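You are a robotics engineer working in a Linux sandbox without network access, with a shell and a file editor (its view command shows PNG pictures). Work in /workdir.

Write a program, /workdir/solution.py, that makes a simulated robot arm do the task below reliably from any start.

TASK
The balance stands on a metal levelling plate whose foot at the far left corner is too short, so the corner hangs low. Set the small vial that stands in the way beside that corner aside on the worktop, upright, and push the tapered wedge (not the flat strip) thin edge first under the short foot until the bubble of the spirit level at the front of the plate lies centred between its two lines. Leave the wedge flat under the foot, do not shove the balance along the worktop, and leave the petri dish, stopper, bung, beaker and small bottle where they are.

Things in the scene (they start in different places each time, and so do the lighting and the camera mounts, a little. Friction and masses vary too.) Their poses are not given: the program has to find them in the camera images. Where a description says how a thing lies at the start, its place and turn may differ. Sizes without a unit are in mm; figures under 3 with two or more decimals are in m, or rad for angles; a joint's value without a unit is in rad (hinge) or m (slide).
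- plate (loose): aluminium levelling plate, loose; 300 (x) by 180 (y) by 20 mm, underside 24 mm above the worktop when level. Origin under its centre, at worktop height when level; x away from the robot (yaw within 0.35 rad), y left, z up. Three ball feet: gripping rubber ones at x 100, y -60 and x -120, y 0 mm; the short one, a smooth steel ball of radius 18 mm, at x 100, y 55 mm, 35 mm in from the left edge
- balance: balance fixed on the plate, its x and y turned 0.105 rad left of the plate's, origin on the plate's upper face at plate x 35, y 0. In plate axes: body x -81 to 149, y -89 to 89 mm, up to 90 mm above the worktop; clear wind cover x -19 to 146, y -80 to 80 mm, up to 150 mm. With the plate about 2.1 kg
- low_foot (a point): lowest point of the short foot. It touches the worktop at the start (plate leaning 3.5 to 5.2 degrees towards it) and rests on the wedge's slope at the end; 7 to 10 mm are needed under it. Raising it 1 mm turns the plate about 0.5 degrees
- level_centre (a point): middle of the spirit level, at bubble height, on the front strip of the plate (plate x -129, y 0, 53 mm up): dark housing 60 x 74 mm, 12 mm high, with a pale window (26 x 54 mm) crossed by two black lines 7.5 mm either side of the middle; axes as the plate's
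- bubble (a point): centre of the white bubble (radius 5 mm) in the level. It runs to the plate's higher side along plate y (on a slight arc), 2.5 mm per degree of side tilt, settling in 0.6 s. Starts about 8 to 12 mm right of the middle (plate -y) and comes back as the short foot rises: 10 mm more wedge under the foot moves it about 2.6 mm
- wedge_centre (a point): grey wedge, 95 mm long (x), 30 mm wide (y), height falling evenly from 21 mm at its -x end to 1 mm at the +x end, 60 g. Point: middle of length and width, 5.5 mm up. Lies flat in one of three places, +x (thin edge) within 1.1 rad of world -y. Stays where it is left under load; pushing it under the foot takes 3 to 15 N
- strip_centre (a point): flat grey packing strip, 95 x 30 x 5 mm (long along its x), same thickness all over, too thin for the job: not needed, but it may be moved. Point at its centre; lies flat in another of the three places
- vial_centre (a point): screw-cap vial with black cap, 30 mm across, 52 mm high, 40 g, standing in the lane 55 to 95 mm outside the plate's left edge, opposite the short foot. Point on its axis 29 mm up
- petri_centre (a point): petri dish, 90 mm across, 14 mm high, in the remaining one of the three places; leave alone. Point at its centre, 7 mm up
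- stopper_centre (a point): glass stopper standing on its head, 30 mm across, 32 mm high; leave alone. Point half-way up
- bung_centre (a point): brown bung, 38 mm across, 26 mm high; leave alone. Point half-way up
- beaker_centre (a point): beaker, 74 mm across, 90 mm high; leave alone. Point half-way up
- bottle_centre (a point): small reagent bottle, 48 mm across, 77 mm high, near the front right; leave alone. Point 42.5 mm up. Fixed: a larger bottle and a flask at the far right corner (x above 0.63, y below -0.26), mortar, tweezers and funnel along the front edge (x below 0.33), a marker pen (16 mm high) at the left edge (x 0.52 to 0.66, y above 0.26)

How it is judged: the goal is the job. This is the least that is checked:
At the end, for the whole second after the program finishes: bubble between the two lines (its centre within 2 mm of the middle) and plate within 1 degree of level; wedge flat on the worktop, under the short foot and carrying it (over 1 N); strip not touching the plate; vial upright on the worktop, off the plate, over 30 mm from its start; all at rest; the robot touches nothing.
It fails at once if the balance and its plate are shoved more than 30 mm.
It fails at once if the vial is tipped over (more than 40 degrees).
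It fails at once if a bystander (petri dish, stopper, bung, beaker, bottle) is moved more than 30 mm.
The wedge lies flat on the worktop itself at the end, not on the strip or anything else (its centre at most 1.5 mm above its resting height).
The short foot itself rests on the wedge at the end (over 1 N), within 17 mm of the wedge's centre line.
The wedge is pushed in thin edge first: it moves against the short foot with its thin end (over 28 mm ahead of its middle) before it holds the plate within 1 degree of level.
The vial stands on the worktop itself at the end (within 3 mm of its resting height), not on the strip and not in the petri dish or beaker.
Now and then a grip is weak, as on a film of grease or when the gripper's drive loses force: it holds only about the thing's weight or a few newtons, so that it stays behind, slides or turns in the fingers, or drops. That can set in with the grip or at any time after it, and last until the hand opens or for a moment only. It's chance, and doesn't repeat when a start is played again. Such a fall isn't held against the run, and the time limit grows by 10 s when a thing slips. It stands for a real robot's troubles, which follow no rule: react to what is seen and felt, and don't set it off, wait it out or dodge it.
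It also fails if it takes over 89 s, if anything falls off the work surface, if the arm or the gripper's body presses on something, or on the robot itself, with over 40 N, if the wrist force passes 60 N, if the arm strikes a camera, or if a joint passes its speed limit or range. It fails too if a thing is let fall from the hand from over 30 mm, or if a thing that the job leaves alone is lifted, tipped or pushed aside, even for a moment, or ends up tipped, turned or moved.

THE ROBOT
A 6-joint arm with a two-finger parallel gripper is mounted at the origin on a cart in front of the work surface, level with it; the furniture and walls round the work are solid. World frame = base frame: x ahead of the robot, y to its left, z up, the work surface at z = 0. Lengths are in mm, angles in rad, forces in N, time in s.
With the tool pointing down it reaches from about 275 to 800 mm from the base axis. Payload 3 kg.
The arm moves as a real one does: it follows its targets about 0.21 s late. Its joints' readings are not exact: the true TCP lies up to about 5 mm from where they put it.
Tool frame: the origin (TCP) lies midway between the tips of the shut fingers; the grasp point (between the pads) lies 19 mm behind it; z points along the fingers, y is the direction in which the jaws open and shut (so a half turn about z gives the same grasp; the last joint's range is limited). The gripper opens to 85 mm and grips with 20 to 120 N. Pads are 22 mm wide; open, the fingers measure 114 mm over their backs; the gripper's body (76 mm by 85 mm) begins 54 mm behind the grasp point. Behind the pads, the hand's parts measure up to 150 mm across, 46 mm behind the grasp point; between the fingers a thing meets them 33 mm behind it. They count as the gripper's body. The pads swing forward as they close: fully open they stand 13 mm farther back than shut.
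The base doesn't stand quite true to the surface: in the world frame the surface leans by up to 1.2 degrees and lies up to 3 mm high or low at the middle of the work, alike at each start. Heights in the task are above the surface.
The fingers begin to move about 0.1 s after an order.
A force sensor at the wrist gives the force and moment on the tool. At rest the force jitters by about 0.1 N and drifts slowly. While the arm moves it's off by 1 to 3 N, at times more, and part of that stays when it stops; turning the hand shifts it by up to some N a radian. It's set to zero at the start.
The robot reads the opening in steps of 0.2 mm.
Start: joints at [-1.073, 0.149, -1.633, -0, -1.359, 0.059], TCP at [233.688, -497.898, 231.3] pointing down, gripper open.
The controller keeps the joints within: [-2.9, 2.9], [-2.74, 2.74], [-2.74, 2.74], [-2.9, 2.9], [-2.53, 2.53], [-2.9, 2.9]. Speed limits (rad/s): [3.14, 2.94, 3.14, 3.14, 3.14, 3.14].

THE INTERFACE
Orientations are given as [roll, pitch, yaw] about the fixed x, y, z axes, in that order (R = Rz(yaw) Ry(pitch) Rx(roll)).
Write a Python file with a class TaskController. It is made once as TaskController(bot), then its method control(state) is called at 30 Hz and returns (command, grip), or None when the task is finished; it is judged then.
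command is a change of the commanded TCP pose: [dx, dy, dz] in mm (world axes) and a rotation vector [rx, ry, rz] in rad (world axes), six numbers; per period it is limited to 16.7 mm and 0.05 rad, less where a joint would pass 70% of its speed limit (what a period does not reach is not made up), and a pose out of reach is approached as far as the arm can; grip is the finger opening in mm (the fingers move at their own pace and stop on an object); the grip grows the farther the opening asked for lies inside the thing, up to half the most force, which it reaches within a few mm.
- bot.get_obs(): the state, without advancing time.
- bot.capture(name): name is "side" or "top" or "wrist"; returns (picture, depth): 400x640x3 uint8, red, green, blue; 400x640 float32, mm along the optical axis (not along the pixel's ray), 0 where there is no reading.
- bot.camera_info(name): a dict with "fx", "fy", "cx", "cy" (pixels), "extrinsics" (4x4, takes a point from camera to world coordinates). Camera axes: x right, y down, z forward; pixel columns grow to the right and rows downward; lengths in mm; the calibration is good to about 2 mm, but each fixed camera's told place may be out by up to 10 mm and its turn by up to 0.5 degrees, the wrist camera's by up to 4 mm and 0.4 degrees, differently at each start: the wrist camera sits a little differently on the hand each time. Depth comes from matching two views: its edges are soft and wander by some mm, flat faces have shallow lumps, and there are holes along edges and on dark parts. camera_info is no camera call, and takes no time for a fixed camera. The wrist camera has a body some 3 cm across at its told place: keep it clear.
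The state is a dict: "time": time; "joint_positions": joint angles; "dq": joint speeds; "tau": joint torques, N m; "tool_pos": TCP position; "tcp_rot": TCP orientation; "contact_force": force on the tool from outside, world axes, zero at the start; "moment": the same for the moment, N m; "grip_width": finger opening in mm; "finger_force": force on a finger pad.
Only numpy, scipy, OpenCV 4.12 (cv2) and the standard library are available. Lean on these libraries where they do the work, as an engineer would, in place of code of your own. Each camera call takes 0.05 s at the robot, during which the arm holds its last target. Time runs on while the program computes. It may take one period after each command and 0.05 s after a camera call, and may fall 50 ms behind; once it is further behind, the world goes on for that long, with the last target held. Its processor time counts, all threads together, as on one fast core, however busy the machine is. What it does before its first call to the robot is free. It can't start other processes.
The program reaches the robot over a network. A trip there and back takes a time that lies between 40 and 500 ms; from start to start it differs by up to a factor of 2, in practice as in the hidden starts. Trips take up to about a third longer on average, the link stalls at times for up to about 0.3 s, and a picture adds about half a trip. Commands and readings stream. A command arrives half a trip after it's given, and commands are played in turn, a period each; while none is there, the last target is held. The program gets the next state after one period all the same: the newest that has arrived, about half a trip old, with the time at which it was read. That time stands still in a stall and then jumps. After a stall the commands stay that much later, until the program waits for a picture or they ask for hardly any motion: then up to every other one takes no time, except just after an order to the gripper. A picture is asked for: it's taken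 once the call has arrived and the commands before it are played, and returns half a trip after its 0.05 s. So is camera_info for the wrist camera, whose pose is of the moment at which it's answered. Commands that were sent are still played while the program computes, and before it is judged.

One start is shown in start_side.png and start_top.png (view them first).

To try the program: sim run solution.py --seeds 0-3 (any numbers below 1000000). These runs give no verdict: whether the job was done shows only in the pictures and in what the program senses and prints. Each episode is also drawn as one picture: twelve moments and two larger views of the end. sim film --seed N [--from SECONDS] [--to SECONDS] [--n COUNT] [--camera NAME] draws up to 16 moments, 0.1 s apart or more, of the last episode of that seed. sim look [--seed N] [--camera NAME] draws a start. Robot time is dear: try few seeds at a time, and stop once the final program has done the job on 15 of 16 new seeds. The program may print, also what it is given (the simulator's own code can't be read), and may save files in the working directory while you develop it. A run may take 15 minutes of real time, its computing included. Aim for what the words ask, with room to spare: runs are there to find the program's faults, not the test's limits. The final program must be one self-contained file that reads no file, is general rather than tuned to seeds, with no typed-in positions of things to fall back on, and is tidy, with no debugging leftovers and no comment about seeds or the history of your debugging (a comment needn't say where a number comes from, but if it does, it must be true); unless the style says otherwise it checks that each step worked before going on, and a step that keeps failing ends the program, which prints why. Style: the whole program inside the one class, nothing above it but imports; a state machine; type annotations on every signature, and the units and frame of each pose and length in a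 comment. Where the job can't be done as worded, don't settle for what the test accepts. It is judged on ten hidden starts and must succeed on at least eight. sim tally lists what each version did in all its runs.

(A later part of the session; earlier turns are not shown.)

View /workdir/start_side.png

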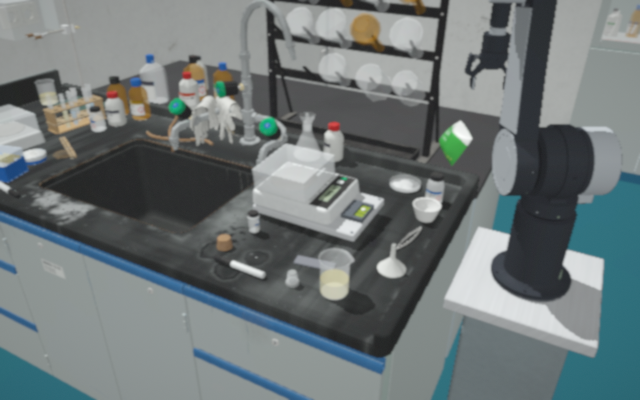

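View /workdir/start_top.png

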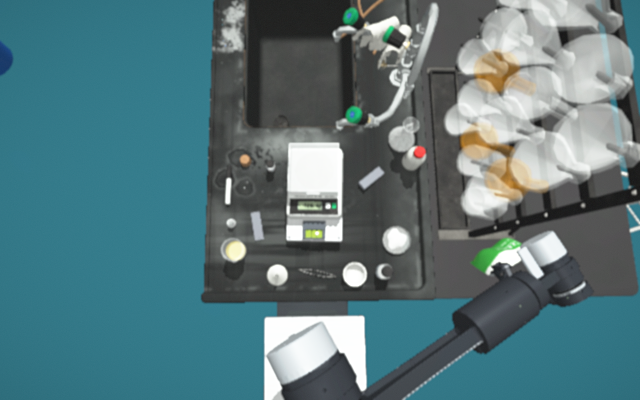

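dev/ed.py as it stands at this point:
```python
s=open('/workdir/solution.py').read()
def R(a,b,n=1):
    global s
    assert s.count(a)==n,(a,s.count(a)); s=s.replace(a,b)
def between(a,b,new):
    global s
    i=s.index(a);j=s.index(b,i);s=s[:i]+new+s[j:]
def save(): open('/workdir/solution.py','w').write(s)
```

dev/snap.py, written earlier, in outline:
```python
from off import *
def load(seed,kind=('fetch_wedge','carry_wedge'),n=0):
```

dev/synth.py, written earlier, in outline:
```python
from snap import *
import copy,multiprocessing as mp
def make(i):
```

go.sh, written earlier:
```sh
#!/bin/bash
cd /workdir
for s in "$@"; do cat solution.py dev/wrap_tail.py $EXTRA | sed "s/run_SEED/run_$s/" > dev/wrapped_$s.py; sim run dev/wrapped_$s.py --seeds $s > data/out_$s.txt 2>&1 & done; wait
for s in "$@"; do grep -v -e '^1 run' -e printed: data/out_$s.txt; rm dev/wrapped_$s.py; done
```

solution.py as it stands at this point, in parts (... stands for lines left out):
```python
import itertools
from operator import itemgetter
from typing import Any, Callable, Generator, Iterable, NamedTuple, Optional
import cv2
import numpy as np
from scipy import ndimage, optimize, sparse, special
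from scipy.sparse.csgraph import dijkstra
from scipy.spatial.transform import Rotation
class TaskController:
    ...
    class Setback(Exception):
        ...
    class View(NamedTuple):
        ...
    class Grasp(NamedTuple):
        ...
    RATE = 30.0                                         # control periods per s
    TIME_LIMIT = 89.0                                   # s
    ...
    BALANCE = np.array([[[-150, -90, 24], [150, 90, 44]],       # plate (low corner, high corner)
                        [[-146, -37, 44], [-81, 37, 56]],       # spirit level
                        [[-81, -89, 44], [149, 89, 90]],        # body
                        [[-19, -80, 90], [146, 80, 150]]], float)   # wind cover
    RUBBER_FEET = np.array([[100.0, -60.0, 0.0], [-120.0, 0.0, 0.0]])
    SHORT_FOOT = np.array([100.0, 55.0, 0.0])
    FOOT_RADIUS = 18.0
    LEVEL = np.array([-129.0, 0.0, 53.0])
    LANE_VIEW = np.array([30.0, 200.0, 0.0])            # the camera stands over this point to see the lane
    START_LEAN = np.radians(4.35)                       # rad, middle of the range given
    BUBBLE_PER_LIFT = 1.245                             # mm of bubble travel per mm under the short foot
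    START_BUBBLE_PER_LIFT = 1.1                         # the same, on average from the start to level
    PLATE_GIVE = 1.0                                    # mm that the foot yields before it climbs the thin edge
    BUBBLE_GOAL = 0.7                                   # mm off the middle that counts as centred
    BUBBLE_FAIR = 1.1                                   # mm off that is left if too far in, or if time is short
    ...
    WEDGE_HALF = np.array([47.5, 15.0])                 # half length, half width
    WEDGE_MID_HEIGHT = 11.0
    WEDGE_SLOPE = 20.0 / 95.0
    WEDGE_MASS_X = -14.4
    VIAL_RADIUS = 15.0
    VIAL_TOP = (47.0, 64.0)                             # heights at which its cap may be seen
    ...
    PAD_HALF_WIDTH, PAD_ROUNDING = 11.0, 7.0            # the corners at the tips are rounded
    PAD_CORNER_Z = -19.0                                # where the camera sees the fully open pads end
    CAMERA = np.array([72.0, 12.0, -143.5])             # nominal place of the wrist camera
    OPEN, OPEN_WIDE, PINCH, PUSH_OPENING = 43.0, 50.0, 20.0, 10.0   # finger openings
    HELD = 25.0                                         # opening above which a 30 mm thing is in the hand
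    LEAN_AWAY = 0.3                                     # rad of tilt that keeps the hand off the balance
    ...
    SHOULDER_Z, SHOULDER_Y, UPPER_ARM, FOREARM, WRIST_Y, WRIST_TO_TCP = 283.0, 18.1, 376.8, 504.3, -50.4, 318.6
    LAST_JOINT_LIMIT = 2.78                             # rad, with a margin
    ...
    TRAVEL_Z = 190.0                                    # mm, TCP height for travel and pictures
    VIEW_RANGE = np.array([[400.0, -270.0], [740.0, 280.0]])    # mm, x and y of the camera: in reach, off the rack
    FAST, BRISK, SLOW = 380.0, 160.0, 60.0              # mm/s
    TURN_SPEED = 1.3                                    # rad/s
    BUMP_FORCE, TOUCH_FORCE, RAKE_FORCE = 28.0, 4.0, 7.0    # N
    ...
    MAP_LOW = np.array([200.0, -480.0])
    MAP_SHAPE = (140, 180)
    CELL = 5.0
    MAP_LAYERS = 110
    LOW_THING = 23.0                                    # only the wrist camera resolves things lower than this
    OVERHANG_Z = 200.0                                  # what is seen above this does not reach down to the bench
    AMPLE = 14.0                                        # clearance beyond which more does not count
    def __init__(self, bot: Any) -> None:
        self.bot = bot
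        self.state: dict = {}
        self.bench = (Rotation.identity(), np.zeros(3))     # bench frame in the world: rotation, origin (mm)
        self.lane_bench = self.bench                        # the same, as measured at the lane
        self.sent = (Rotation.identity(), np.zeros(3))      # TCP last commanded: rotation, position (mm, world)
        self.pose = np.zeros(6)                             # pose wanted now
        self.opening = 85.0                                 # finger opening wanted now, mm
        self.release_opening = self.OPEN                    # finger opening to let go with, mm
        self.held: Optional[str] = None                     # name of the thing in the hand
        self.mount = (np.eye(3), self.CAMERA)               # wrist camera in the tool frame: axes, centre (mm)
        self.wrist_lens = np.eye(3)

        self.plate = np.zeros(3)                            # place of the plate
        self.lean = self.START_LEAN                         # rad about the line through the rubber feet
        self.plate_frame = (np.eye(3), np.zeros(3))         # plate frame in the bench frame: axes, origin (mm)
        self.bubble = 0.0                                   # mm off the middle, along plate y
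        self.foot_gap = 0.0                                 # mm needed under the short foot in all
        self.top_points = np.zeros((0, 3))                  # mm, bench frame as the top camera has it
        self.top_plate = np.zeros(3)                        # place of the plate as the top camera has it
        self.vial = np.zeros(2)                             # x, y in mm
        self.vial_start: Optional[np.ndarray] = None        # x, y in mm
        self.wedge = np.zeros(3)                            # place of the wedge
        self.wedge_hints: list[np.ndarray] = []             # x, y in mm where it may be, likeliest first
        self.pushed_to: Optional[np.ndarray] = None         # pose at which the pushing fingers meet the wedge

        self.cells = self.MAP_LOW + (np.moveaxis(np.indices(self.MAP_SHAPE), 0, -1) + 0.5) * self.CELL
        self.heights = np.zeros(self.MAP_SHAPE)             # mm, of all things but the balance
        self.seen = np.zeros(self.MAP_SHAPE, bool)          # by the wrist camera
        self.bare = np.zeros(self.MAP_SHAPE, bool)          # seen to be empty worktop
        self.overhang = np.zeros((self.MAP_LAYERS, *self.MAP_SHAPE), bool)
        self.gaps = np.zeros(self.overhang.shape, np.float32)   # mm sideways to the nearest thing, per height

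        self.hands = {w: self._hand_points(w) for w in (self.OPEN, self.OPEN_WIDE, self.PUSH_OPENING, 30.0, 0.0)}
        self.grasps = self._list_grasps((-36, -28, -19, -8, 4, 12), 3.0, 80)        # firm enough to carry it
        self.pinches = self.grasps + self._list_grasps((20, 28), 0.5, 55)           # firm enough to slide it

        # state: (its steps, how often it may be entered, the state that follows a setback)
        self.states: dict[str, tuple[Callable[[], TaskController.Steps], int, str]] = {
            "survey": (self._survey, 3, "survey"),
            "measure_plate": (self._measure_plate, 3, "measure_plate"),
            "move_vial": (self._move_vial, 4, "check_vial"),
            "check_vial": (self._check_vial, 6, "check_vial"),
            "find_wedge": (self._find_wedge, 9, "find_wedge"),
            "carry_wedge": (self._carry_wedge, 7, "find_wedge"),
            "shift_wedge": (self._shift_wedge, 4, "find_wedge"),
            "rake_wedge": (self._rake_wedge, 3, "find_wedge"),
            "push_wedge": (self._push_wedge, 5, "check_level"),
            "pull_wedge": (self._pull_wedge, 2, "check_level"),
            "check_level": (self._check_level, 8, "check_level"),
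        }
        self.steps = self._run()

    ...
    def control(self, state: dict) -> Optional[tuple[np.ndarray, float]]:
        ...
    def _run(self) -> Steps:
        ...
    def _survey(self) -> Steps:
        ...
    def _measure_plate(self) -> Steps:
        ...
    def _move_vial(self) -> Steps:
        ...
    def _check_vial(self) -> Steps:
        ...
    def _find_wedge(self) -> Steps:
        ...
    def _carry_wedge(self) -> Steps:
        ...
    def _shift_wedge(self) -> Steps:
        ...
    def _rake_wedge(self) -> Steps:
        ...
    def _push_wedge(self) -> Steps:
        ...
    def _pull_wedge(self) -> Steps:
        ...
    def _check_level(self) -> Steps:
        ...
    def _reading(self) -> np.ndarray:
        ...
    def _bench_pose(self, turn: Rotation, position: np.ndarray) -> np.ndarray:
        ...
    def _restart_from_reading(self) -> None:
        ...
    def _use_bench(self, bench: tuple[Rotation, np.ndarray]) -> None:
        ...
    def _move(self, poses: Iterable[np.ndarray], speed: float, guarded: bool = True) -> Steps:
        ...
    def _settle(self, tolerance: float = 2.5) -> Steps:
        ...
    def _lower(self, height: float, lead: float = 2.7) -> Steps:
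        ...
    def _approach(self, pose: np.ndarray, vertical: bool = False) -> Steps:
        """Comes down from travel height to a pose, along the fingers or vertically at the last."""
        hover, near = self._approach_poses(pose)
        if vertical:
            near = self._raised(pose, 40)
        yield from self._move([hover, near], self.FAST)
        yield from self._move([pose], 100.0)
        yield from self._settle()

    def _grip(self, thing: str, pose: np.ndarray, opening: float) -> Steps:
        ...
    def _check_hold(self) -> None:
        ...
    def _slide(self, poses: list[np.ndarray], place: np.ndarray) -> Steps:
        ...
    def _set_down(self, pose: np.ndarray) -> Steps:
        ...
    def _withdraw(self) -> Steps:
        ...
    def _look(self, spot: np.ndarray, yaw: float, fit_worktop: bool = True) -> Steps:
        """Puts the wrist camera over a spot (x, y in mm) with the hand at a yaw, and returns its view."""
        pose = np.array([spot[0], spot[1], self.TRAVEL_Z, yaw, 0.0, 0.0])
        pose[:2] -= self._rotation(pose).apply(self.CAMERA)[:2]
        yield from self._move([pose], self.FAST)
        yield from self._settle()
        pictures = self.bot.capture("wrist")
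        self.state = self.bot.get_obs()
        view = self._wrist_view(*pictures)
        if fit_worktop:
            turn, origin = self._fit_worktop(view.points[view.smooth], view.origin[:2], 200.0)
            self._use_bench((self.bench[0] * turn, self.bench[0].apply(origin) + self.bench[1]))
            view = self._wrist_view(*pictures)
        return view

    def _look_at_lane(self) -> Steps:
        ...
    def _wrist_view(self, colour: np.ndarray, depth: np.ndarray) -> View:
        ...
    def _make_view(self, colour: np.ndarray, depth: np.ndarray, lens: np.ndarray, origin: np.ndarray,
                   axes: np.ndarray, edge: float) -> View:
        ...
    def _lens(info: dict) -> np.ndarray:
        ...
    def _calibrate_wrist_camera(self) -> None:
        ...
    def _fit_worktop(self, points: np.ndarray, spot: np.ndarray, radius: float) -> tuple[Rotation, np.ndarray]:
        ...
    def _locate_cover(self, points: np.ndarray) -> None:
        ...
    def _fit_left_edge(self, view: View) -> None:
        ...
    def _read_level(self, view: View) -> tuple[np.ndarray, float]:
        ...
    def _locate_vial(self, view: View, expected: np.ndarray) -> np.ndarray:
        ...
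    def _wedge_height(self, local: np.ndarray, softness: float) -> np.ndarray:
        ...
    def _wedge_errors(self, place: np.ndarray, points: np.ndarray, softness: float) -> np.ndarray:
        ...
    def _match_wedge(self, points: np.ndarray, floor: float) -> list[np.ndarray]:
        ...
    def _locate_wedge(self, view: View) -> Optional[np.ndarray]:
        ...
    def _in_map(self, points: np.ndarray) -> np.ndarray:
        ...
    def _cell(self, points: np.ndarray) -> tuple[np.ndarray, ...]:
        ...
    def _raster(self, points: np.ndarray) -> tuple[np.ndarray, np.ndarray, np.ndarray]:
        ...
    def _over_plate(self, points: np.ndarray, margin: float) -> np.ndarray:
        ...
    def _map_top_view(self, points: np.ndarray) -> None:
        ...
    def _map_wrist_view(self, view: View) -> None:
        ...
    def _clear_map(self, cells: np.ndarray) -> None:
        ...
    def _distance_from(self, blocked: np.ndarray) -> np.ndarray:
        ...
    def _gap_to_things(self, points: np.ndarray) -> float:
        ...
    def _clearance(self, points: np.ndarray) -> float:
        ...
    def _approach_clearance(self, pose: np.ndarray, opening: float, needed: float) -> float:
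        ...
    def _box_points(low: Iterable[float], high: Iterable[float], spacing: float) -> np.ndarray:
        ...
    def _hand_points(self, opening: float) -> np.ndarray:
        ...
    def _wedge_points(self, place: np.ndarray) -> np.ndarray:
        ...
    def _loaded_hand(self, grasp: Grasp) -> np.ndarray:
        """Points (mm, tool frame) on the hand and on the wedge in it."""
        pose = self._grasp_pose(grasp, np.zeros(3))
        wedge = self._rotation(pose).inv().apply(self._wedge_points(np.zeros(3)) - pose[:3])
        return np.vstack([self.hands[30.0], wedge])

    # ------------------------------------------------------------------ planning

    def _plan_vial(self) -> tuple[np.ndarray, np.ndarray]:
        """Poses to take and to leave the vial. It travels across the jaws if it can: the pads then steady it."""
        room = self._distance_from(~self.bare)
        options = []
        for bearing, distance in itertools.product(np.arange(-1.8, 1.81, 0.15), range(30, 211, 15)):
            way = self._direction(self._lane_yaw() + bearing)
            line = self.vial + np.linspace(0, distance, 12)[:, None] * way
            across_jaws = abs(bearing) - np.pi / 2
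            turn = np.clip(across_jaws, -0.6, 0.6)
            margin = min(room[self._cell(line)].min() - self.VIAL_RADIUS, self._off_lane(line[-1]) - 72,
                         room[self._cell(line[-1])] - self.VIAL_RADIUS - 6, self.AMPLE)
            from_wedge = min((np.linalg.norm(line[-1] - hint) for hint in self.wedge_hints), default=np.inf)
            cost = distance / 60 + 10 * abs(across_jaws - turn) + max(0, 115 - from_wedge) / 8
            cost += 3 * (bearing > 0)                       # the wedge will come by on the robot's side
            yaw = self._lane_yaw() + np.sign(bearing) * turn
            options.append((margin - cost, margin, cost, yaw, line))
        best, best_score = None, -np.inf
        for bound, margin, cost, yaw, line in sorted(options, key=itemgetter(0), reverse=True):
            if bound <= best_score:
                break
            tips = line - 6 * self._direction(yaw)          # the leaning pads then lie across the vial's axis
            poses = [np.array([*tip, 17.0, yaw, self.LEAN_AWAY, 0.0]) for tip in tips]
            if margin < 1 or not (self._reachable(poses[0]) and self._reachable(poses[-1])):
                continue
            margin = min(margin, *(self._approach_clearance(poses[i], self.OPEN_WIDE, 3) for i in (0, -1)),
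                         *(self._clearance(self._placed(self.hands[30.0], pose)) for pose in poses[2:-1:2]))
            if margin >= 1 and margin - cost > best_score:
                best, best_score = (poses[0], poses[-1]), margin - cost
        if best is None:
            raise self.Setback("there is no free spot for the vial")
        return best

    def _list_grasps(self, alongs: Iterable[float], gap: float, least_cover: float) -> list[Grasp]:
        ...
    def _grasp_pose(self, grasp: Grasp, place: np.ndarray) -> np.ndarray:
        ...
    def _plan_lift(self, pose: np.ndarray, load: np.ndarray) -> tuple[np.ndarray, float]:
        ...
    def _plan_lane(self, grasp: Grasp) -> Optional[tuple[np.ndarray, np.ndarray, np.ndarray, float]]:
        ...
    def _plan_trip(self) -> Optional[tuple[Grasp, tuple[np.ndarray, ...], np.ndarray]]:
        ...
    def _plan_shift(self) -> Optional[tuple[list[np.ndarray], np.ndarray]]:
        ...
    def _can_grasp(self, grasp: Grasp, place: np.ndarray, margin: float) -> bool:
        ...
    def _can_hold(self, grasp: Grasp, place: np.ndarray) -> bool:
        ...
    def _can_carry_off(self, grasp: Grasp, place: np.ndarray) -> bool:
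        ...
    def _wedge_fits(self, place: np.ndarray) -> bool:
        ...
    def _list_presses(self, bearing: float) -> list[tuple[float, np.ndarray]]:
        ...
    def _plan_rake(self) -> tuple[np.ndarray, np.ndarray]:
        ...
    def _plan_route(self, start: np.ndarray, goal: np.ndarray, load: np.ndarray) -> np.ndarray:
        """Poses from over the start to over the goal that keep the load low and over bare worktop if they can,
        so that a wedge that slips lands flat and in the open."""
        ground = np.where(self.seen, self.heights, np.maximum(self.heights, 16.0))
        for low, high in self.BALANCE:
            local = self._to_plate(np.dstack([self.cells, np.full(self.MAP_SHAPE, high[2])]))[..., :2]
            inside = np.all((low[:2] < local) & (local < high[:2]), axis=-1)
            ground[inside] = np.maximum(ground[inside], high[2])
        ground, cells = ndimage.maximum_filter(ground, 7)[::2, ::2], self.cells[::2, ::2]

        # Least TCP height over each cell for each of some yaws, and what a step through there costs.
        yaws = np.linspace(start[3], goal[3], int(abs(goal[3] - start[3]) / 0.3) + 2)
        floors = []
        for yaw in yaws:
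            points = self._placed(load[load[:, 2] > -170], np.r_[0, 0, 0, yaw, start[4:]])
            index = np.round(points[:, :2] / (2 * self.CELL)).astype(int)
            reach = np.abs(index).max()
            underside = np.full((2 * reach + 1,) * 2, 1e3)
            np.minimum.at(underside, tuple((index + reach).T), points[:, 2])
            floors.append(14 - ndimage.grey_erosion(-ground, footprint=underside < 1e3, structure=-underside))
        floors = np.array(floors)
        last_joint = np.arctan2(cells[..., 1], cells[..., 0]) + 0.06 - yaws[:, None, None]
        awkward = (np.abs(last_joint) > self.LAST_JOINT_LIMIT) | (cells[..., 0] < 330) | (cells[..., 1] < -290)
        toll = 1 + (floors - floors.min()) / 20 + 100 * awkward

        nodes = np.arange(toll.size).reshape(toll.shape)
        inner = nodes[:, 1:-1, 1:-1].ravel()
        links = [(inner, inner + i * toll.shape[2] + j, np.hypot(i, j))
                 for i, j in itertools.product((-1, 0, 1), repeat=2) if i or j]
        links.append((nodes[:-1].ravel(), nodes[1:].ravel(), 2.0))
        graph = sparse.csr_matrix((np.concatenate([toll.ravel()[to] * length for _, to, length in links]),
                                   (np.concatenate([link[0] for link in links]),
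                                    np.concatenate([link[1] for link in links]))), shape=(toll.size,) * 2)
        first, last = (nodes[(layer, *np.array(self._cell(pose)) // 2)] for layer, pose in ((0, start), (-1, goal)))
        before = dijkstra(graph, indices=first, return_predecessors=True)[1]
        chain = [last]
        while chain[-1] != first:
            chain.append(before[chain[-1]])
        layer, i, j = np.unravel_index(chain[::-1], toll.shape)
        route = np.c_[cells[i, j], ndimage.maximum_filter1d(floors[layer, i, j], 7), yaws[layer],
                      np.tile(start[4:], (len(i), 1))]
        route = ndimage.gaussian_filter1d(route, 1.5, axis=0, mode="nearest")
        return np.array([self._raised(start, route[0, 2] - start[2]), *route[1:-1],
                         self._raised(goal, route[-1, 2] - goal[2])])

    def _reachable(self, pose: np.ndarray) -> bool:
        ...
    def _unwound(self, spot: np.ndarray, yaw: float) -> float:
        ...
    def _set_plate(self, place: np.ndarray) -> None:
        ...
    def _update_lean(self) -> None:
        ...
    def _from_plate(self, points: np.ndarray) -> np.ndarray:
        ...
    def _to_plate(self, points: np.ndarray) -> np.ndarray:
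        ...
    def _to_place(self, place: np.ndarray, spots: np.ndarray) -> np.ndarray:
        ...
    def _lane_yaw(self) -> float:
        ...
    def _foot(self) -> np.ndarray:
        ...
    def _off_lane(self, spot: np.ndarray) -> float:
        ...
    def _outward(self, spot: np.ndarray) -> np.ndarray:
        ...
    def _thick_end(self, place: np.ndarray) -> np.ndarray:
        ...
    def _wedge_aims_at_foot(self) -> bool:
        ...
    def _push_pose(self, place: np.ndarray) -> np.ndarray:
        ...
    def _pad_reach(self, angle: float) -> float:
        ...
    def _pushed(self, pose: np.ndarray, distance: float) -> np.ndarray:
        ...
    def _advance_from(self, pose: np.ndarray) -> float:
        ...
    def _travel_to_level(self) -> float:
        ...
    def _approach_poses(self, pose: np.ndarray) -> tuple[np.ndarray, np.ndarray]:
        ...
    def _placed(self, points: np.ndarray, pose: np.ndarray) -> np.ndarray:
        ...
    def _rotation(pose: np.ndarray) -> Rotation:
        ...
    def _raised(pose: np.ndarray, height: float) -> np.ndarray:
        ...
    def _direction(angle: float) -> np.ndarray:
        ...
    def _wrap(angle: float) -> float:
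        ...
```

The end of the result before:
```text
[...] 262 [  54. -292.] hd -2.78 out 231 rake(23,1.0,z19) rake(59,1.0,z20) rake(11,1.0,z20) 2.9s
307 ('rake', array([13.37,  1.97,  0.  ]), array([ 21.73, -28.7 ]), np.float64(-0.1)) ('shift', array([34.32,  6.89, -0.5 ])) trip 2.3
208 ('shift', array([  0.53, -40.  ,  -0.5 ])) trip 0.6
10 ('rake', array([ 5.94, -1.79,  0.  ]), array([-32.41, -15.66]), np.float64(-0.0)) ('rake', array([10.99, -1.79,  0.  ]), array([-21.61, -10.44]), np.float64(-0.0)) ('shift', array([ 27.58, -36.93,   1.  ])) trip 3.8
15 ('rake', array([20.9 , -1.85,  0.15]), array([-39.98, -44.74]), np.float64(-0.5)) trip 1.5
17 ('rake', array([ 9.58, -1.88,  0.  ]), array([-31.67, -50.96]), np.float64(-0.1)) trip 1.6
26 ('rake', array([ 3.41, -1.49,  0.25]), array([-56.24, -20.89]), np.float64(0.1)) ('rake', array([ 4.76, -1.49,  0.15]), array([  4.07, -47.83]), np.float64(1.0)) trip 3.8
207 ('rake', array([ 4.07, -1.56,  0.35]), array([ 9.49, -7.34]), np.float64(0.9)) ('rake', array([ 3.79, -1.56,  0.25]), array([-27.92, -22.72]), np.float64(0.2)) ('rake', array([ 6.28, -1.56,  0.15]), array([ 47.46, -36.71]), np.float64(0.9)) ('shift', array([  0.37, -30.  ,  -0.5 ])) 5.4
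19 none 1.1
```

```bash
cd /workdir/dev; cat > p5.py <<'E'
from ed import *
R('''        self.pushed_to: Optional[np.ndarray] = None         # pose''','''        self.rakes: list[np.ndarray] = []                   # per try: x, y of the wedge in mm, bearing in rad
        self.pushed_to: Optional[np.ndarray] = None         # pose''')
R('''        self.opening = 0.0
        yield from self._approach(self._raised(press, 2))''','''        self.rakes.append(np.r_[self.wedge[:2], np.arctan2(drag[1], drag[0])])
        self.opening = 0.0
        yield from self._approach(self._raised(press, 2))''')
R('''        options = []
        for slant in (0, -0.45, 0.45, -0.9, 0.9, -1.3, 1.3) if presses else ():
''','''        in_vain = [rake[2] for rake in self.rakes if np.linalg.norm(rake[:2] - self.wedge[:2]) < 6]
        options = []
        for slant in (0, -0.45, 0.45, -0.9, 0.9, -1.3, 1.3):
            if not presses or any(abs(self._wrap(bearing + slant - tried)) < 0.6 for tried in in_vain):
                continue
''')
R("(1 - 0.6 * downhill)","(1 - 0.75 * downhill)")
save()
E
python3 p5.py; python3 - <<'E'
from snap import *
for s in '3 6 7 9 10 15 17 19 26 28 39 52 56 60 105 114 207 208 307'.split():
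    c,_=load(s);log=pickle.load(open(f'../data/run_{s}.pkl','rb'))[0]
    r=[(c._gap_to_things((lambda P:P[P[:,2]>100])(c._placed(c.hands[c.OPEN],l[3]))),l[0],l[1],l[3][:4]) for l in log[::2] if l[0]>2.0]
    m=min(r,key=lambda x:x[0]);print(s,*m)
E
```

```text
3 15.0 2.3583 measure_plate [ 312.75 -363.89  215.73    0.05]
6 23.0 2.225 measure_plate [ 317.25 -345.43  214.19    0.03]
7 45.93799591064453 2.1917 measure_plate [ 304.23 -319.8   217.93   -0.17]
9 15.984498977661133 2.2667 measure_plate [ 315.22 -353.32  217.62   -0.02]
10 0.0 30.9917 find_wedge [ 539.14 -286.43  186.25   -1.78]
15 -5.0 38.0917 carry_wedge [ 422.97 -292.9    32.62   -1.68]
17 16.0 30.75 rake_wedge [ 387.2  -289.35   46.23   -1.67]
19 32.95349884033203 2.2167 measure_plate [ 309.36 -341.01  216.73   -0.13]
26 -5.0 29.3583 rake_wedge [ 610.1  -236.79   32.06   -1.49]
28 15.0 21.7333 carry_wedge [ 662.31 -199.11   10.2     1.1 ]
39 41.968997955322266 19.1667 carry_wedge [ 638.02 -192.29   59.67    1.26]
52 56.92249298095703 2.0083 measure_plate [ 286.1  -332.69  219.09   -0.29]
56 0.0 43.6917 carry_wedge [ 481.68 -275.04   29.92   -1.68]
60 30.0 2.0417 measure_plate [ 327.79 -329.8   217.37    0.05]
105 47.9844970703125 2.0667 measure_plate [ 306.22 -314.93  217.31   -0.07]
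114 21.968997955322266 2.2333 measure_plate [ 311.88 -353.67  216.05    0.08]
207 5.0 26.2167 rake_wedge [ 521.96 -221.41   44.72   -1.56]
208 -5.0 25.1417 find_wedge [ 540.03 -296.51  186.77   -2.21]
307 -5.0 46.4917 find_wedge [ 532.71 -286.66  192.39   -1.27]
```

```bash
cd /workdir/dev; python3 - <<'E'
from snap import *
for s in '10 15 26 56 208 307'.split():
    c,_=load(s);log=pickle.load(open(f'../data/run_{s}.pkl','rb'))[0]
    core=__import__('scipy.ndimage').ndimage.minimum_filter1d(c.overhang,15,axis=0)
    for l in log[::4]:
        P=c._placed(c.hands[c.OPEN],l[3]);P=P[P[:,2]>100]
        if l[0]>2 and c._gap_to_things(P)<=0:
            lay=np.clip((P[:,2]/5).astype(int),0,109);g=c.gaps[(lay,*c._cell(P))]
            print(s,'%.1f'%l[0],l[1],l[3],'n',(g<0).sum(),'core',core[(lay,*c._cell(P))].sum(),P[g.argmin()].round(),'F',l[4])
E
```

```text
10 31.1 find_wedge [ 538.51 -286.09  188.29   -1.75    0.      0.  ] n 0 core 0 [ 490. -371.  368.] F [ 0.21  0.81 -0.74]
15 27.6 find_wedge [ 467.13 -285.96  174.69   -1.85    0.02    0.  ] n 0 core 0 [ 448. -380.  353.] F [ 0.1  -0.04 -0.59]
15 27.7 find_wedge [ 467.13 -285.38  185.35   -1.85    0.01    0.  ] n 0 core 0 [ 449. -377.  365.] F [ 0.5  -0.38  0.62]
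15 38.1 carry_wedge [ 422.97 -292.9    32.62   -1.68    0.44    0.01] n 2 core 0 [ 447. -439.  292.] F [ 0.49 -0.8   0.72]
15 38.2 carry_wedge [ 422.29 -293.21   32.43   -1.52    0.44    0.01] n 5 core 2 [ 460. -426.  240.] F [ 0.74 -0.67  1.51]
15 38.4 carry_wedge [ 421.69 -293.14   32.22   -1.32    0.44    0.01] n 9 core 0 [ 453. -425.  212.] F [ 0.39 -2.38  0.49]
15 38.5 carry_wedge [ 421.07 -292.68   32.05   -1.16    0.44    0.01] n 10 core 1 [ 460. -432.  236.] F [0.34 0.13 0.07]
15 38.6 carry_wedge [ 419.84 -291.45   31.85   -0.99    0.44    0.01] n 6 core 2 [ 454. -425.  269.] F [ 0.65 -0.21  0.24]
15 38.8 carry_wedge [ 418.2  -289.18   32.42   -0.82    0.43    0.  ] n 2 core 1 [ 478. -405.  382.] F [ 0.48  0.33 -0.03]
15 38.9 carry_wedge [ 412.57 -282.72   31.82   -0.68    0.44    0.  ] n 2 core 1 [ 483. -382.  358.] F [ 0.46  0.39 -0.11]
15 39.0 carry_wedge [ 401.38 -271.75   36.16   -0.57    0.45   -0.  ] n 3 core 0 [ 490. -380.  355.] F [-0.02  0.48  0.74]
26 29.4 rake_wedge [ 610.1  -236.79   32.06   -1.49    0.24   -0.  ] n 1 core 0 [ 604. -368.  381.] F [ 0.07  0.2  -1.25]
26 29.5 rake_wedge [ 610.89 -246.46   58.68   -1.49    0.2     0.  ] n 1 core 0 [ 602. -365.  412.] F [-0.24 -0.47 -0.88]
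26 41.4 rake_wedge [ 607.24 -232.36   36.54   -1.49    0.24   -0.  ] n 1 core 0 [ 601. -362.  386.] F [ 0.2   0.99 -1.28]
26 52.8 rake_wedge [ 567.39 -228.3    36.19   -1.49    0.24   -0.  ] n 0 core 0 [ 579. -362.  384.] F [-0.31  0.28 -0.65]
56 43.7 carry_wedge [ 481.68 -275.04   29.92   -1.68    0.15   -0.  ] n 0 core 0 [ 471. -377.  389.] F [-0.77 -0.87 -1.08]
56 43.8 carry_wedge [ 461.47 -275.03   34.1    -1.68    0.15   -0.  ] n 0 core 0 [ 451. -377.  393.] F [-0.67 -0.11 -2.84]
208 25.0 find_wedge [ 540.99 -297.02  178.63   -2.22    0.      0.  ] n 0 core 0 [ 491. -375.  359.] F [-1.16  1.42  0.86]
208 25.1 find_wedge [ 540.03 -296.51  186.77   -2.21    0.      0.  ] n 2 core 0 [ 491. -375.  367.] F [-0.36  0.32  0.71]
208 25.3 find_wedge [ 539.12 -296.02  189.71   -2.15    0.      0.  ] n 2 core 0 [ 495. -377.  370.] F [-1.58 -0.19 -0.28]
208 25.4 find_wedge [ 538.69 -295.77  193.69   -2.05    0.      0.01] n 2 core 0 [ 503. -381.  374.] F [-0.1   0.66  0.3 ]
208 25.5 find_wedge [ 534.14 -293.52  194.01   -1.9    -0.      0.  ] n 4 core 0 [ 492. -376.  374.] F [0.05 0.53 0.43]
208 25.7 find_wedge [ 528.94 -290.96  194.02   -1.73   -0.      0.  ] n 3 core 1 [ 482. -376.  374.] F [-0.41 -0.56  0.35]
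208 25.8 find_wedge [ 523.87 -288.45  194.09   -1.56    0.     -0.  ] n 2 core 0 [ 493. -381.  374.] F [ 0.9  -0.15  0.62]
208 25.9 find_wedge [ 519.65 -286.37  194.13   -1.39    0.      0.  ] n 2 core 0 [ 504. -383.  374.] F [-1.02  0.64 -0.03]
208 26.1 find_wedge [ 515.19 -284.17  194.16   -1.22   -0.      0.  ] n 0 core 0 [ 517. -382.  374.] F [ 0.67  1.22 -0.03]
307 26.5 find_wedge [ 524.46 -287.74  193.34   -1.24   -0.01    0.01] n 0 core 0 [ 561. -372.  374.] F [ 0.69 -0.08  0.69]
307 36.7 find_wedge [ 527.47 -287.44  192.38   -1.27   -0.      0.01] n 0 core 0 [ 561. -373.  373.] F [ 0.39 -0.21  1.6 ]
307 36.8 find_wedge [ 521.15 -286.2   193.75   -1.14   -0.      0.01] n 0 core 0 [ 566. -366.  374.] F [-1.68  0.39  0.65]
307 46.3 find_wedge [ 534.88 -286.34  184.89   -1.36   -0.      0.  ] n 0 core 0 [ 561. -374.  365.] F [1.06 0.   0.59]
307 46.4 find_wedge [ 533.17 -286.25  189.6    -1.31   -0.      0.  ] n 0 core 0 [ 564. -373.  370.] F [-0.24  0.71 -0.47]
307 46.6 find_wedge [ 530.26 -286.34  193.62   -1.21   -0.01    0.01] n 0 core 0 [ 569. -369.  374.] F [0.19 0.4  0.85]
307 46.7 find_wedge [ 521.9  -284.52  193.77   -1.06   -0.      0.  ] n 0 core 0 [ 573. -361.  374.] F [-0.43  0.43 -0.32]
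```

```bash
cd /workdir/dev; cat > p6.py <<'E'
from ed import *
R("self.gaps = np.zeros(self.overhang.shape, np.float32)   # mm sideways to the nearest thing, per height",
  "self.gaps = np.full(self.overhang.shape, self.AMPLE)    # mm sideways to the nearest thing, per height")
R("yield from self._move([hover, near], self.FAST)","yield from self._move([*self._plan_travel(hover), near], self.FAST)")
R('''        yield from self._move([pose], self.FAST)
        yield from self._settle()
        pictures''','''        yield from self._move(self._plan_travel(pose), self.FAST)
        yield from self._settle()
        pictures''')
R('''    def _plan_vial(self)''','''    def _plan_travel(self, goal: np.ndarray) -> list[np.ndarray]:
        """Poses that lead to one at travel height. The hand turns on its way, or nearer to the balance if its
        camera would swing into something."""
        way = np.linspace(self.pose, goal, 14)[1:-1]
        if all(self._gap_to_things(self._placed(self.hands[self.OPEN], pose)) > 0 for pose in way):
            return [goal]
        spot = (goal[:2] + self.plate[:2]) / 2
        return [np.r_[spot, self.pose[2:]], np.r_[spot, goal[2:]], goal]

    def _plan_vial(self)''')
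R('''        so that a wedge that slips lands flat and in the open."""''','''        so that a wedge that slips lands flat and in the open, and keep the wrist from under overhanging things."""''')
between('''        floors = []
        for yaw in yaws:''','''        toll = 1 +''','''        floors, overhung = [], []
        for yaw in yaws:
            points = self._placed(load, np.r_[0, 0, 0, yaw, start[4:]])
            index = np.round(points[:, :2] / (2 * self.CELL)).astype(int)
            reach, low = np.abs(index).max(), load[:, 2] > -170
            underside, wrist = np.full((2 * reach + 1,) * 2, 1e3), np.zeros((2 * reach + 1,) * 2, np.uint8)
            np.minimum.at(underside, tuple((index[low] + reach).T), points[low, 2])
            wrist[tuple((index[~low] + reach).T)] = 1
            floors.append(14 - ndimage.grey_erosion(-ground, footprint=underside < 1e3, structure=-underside))
            overhung.append(cv2.dilate(overhang, wrist) > 0)
        floors = np.array(floors)
        last_joint = np.arctan2(cells[..., 1], cells[..., 0]) + 0.06 - yaws[:, None, None]
        awkward = (np.abs(last_joint) > self.LAST_JOINT_LIMIT) | (cells[..., 0] < 330) | (cells[..., 1] < -290)
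''')
R("toll = 1 + (floors - floors.min()) / 20 + 100 * awkward","toll = 1 + (floors - floors.min()) / 20 + 100 * awkward + 300 * np.array(overhung)")
R('''        ground, cells = ndimage.maximum_filter(ground, 7)[::2, ::2], self.cells[::2, ::2]
''','''        ground, cells = ndimage.maximum_filter(ground, 7)[::2, ::2], self.cells[::2, ::2]
        overhang = np.uint8(ndimage.maximum_filter(self.overhang.any(axis=0), 5)[::2, ::2])
''')
save()
E
cp ../solution.py sol_pre.py; python3 p6.py; cat > rt.py <<'E'
from synth import *
import importlib.util
sp=importlib.util.spec_from_file_location('o','sol_pre.py');o=importlib.util.module_from_spec(sp);sp.loader.exec_module(o)
def f(i):
    c=make(i) if isinstance(i,int) else load(*i)[0]
    if c is None: return
    tr=c._plan_trip()
    if not tr: return
    L=c._loaded_hand(tr[0]);out=[]
    for fn in (o.TaskController._plan_route,TC._plan_route):
        t=time.process_time();r=fn(c,tr[1][1],tr[1][2],L);t=time.process_time()-t
        P=[c._placed(L,p) for p in r]
        dur=np.maximum(np.linalg.norm(np.diff(r[:,:3],axis=0),axis=1)/160,abs(np.diff(r[:,3]))/1.3).sum()
        out+=[min(c._gap_to_things(p[p[:,2]>170]) for p in P),min(c._clearance(p) for p in P[1:-1]),r[:,2].max(),dur,t]
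    return i,np.array(out)
if __name__=='__main__':
    with mp.Pool() as p: R=[r for r in p.map(f,[*range(200),('15',('carry_wedge',),1),('56',),('52',),('28',),('39',),('105',)]) if r]
    A=np.array([r[1] for r in R]);print(len(A),'mean',A.mean(0),'old hits',(A[:,0]<=0).sum(),'new hits',(A[:,5]<=0).sum())
    for i,a in R:
        if a[0]<=0 or a[6]<3 or a[7]>a[2]+10 or a[8]>a[3]+1 or not isinstance(i,int):print(i,a)
E
OMP_NUM_THREADS=1 OPENBLAS_NUM_THREADS=1 python3 rt.py
```

```text
123 mean [82.17 11.27 57.63  4.96  0.04 85.48 11.93 61.46  4.96  0.03] old hits 6 new hits 0
8 [35.   13.39 31.    5.3   0.03 35.   11.25 61.    5.44  0.02]
50 [ -5.    -5.    25.15   4.73   0.08  30.     7.57 108.49   4.69   0.04]
70 [ -5.    -5.    61.53   5.57   0.03  19.98   9.04 107.68   5.44   0.02]
96 [  5.98   5.98  61.28   5.42   0.04  16.97  11.2  169.44   6.08   0.06]
99 [ -5.    -5.    58.33   4.99   0.02  15.     8.62 108.49   5.11   0.03]
108 [ 55.     8.47  61.62   5.     0.02  52.94   8.26 107.68   5.06   0.03]
114 [ -5.    -5.    63.44   5.59   0.04  25.    10.72 109.44   5.71   0.08]
144 [ 0.    0.   61.68  5.61  0.02 25.98  6.33 61.68  5.51  0.03]
('15', ('carry_wedge',), 1) [ -5.    -5.    62.27   7.18   0.12 125.83  10.54  75.44   6.95   0.24]
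('56',) [ 32.95   7.29  61.     5.19   0.03  40.98   7.4  107.     5.51   0.03]
('52',) [75.91  7.36 74.45  5.88  0.04 75.91  7.36 74.45  5.88  0.04]
('28',) [20.    8.21 77.38  6.17  0.02 20.    8.21 77.38  6.17  0.02]
('39',) [ 45.98  15.   106.74   5.82   0.02  45.98  15.   106.74   5.82   0.02]
('105',) [180.91  13.94  60.96   4.3    0.02 180.91  13.94  60.96   4.3    0.03]
```

```bash
cd /workdir/dev; python3 - <<'E'
from ed import *
R("        overhang = np.uint8(ndimage.maximum_filter(self.overhang.any(axis=0), 5)[::2, ::2])\n",
"        wrist_top = int((60 - load[:, 2].min()) / self.CELL)        # map layer, with the TCP 60 mm up\n        overhang = np.uint8(ndimage.maximum_filter(self.overhang[:wrist_top].any(axis=0), 3)[::2, ::2])\n")
save()
E
OMP_NUM_THREADS=1 OPENBLAS_NUM_THREADS=1 python3 rt.py; cd ..; awk 'length>120' solution.py; dev/go.sh 307 15 | grep -v -e lower -e mount -e "vial" -e drawn; sim tally | tail -3
```

```text
123 mean [82.17 11.27 57.63  4.96  0.05 84.13 11.84 58.46  4.96  0.03] old hits 6 new hits 0
50 [-5.   -5.   25.15  4.73  0.17  5.    5.   62.49  4.75  0.05]
70 [-5.   -5.   61.53  5.57  0.03  5.98  5.98 61.68  5.51  0.03]
99 [ -5.    -5.    58.33   4.99   0.02   5.     5.   107.69   5.4    0.03]
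114 [-5.   -5.   63.44  5.59  0.04  9.    6.46 63.44  5.62  0.07]
144 [ 0.    0.   61.68  5.61  0.02  5.    5.   61.68  5.64  0.03]
('15', ('carry_wedge',), 1) [ -5.    -5.    62.27   7.18   0.17 125.83  10.54  75.44   6.95   0.23]
('56',) [32.95  7.29 61.    5.19  0.03 32.95  7.28 61.    5.18  0.03]
('52',) [75.91  7.36 74.45  5.88  0.03 75.91  7.36 74.45  5.88  0.04]
('28',) [20.    8.21 77.38  6.17  0.02 20.    8.21 77.38  6.17  0.02]
('39',) [ 45.98  15.   106.74   5.82   0.02  45.98  15.   106.74   5.82   0.02]
('105',) [180.91  13.94  60.96   4.3    0.03 180.91  13.94  60.96   4.3    0.03]
seed 307: ran (64.94 s, 2.67 s of it while the program computed)
  peaks (forces smoothed over 0.04 s; joint_speed as a share of its limit): {'wrist_N': 25.95, 'joint_speed': 0.41}
    [0.0] survey
    [0.0] measure_plate
       grip [589.27  43.42  17.     1.54   0.3    0.  ]
       width 27.7 59.5
    [14.9] find_wedge
       wedge [ -73.08 -128.6 ] heading -2.822
    [17.1] carry_wedge
    [17.1] shift_wedge
    [17.1] rake_wedge
       rake (array([ 480.66, -277.61,   13.37,    1.97,    0.  ,    0.  ]), array([ 21.75, -28.69]))
    [31.4] find_wedge
       wedge [ -55.42 -153.52] heading -2.822
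    [34.0] carry_wedge
    [34.0] shift_wedge
       grip [ 489.   -306.48    3.68    0.52    0.15    0.  ]
       width 27.4 58.7
    [41.3] find_wedge
       wedge [ -20.89 -164.3 ] heading -2.824
    [42.5] carry_wedge
       route z [55. 60. 61. 72. 73. 73. 72. 57. 17. 17. 17. 17.]
       grip [ 542.36 -300.34    3.      0.52    0.      0.  ]
       width 27.9 61.5
    [54.3] find_wedge
       wedge [100.61 186.35] heading -1.570
    [55.5] push_wedge
       pushed to [100.23 129.95] Fmax 5.7
    [61.5] check_level
       bubble 0.03
    done at 63.5 s: the bubble is +0.03 mm off the middle
seed 15: ran (58.79 s, 2.32 s of it while the program computed)
  peaks (forces smoothed over 0.04 s; joint_speed as a share of its limit): {'wrist_N': 30.78, 'joint_speed': 0.51}
    [0.0] survey
    [0.0] measure_plate
       grip [671.91   6.3   17.     1.06   0.3    0.  ]
       width 27.9 58.8
    [14.6] find_wedge
       wedge [  20.68 -112.56] heading 0.069
    [16.9] carry_wedge
    [16.9] shift_wedge
    [16.9] rake_wedge
       rake (array([ 480.77, -215.57,   20.9 ,   -1.85,    0.15,    0.  ]), array([-40.  , -44.72]))
    [30.9] find_wedge
       wedge [  -1.81 -158.09] heading 0.067
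    [33.1] carry_wedge
       route z [18. 20. 41. 62. 62. 62. 44. 34. 31. 31. 31. 29. 18. 18.]
       grip [ 467.13 -257.49    3.68   -0.21   -0.15    0.  ]
       width 28.2 61.9
    [46.1] find_wedge
       wedge [100.36 174.35] heading -1.568
    [49.6] push_wedge
       pushed to [100.11 126.98] Fmax 22.7
    [55.5] check_level
       bubble 0.28
    done at 57.4 s: the bubble is +0.28 mm off the middle
version 48, dev/wrapped_15.py: 1 runs, on seeds 15; peak wrist force 31 N, highest fall 1 mm, largest shift of a thing to be left alone 7 mm
version 49, dev/wrapped_307.py: 1 runs, on seeds 307; peak wrist force 26 N, highest fall 0 mm, largest shift of a thing to be left alone 6 mm
The program as it stands hasn't run.
```

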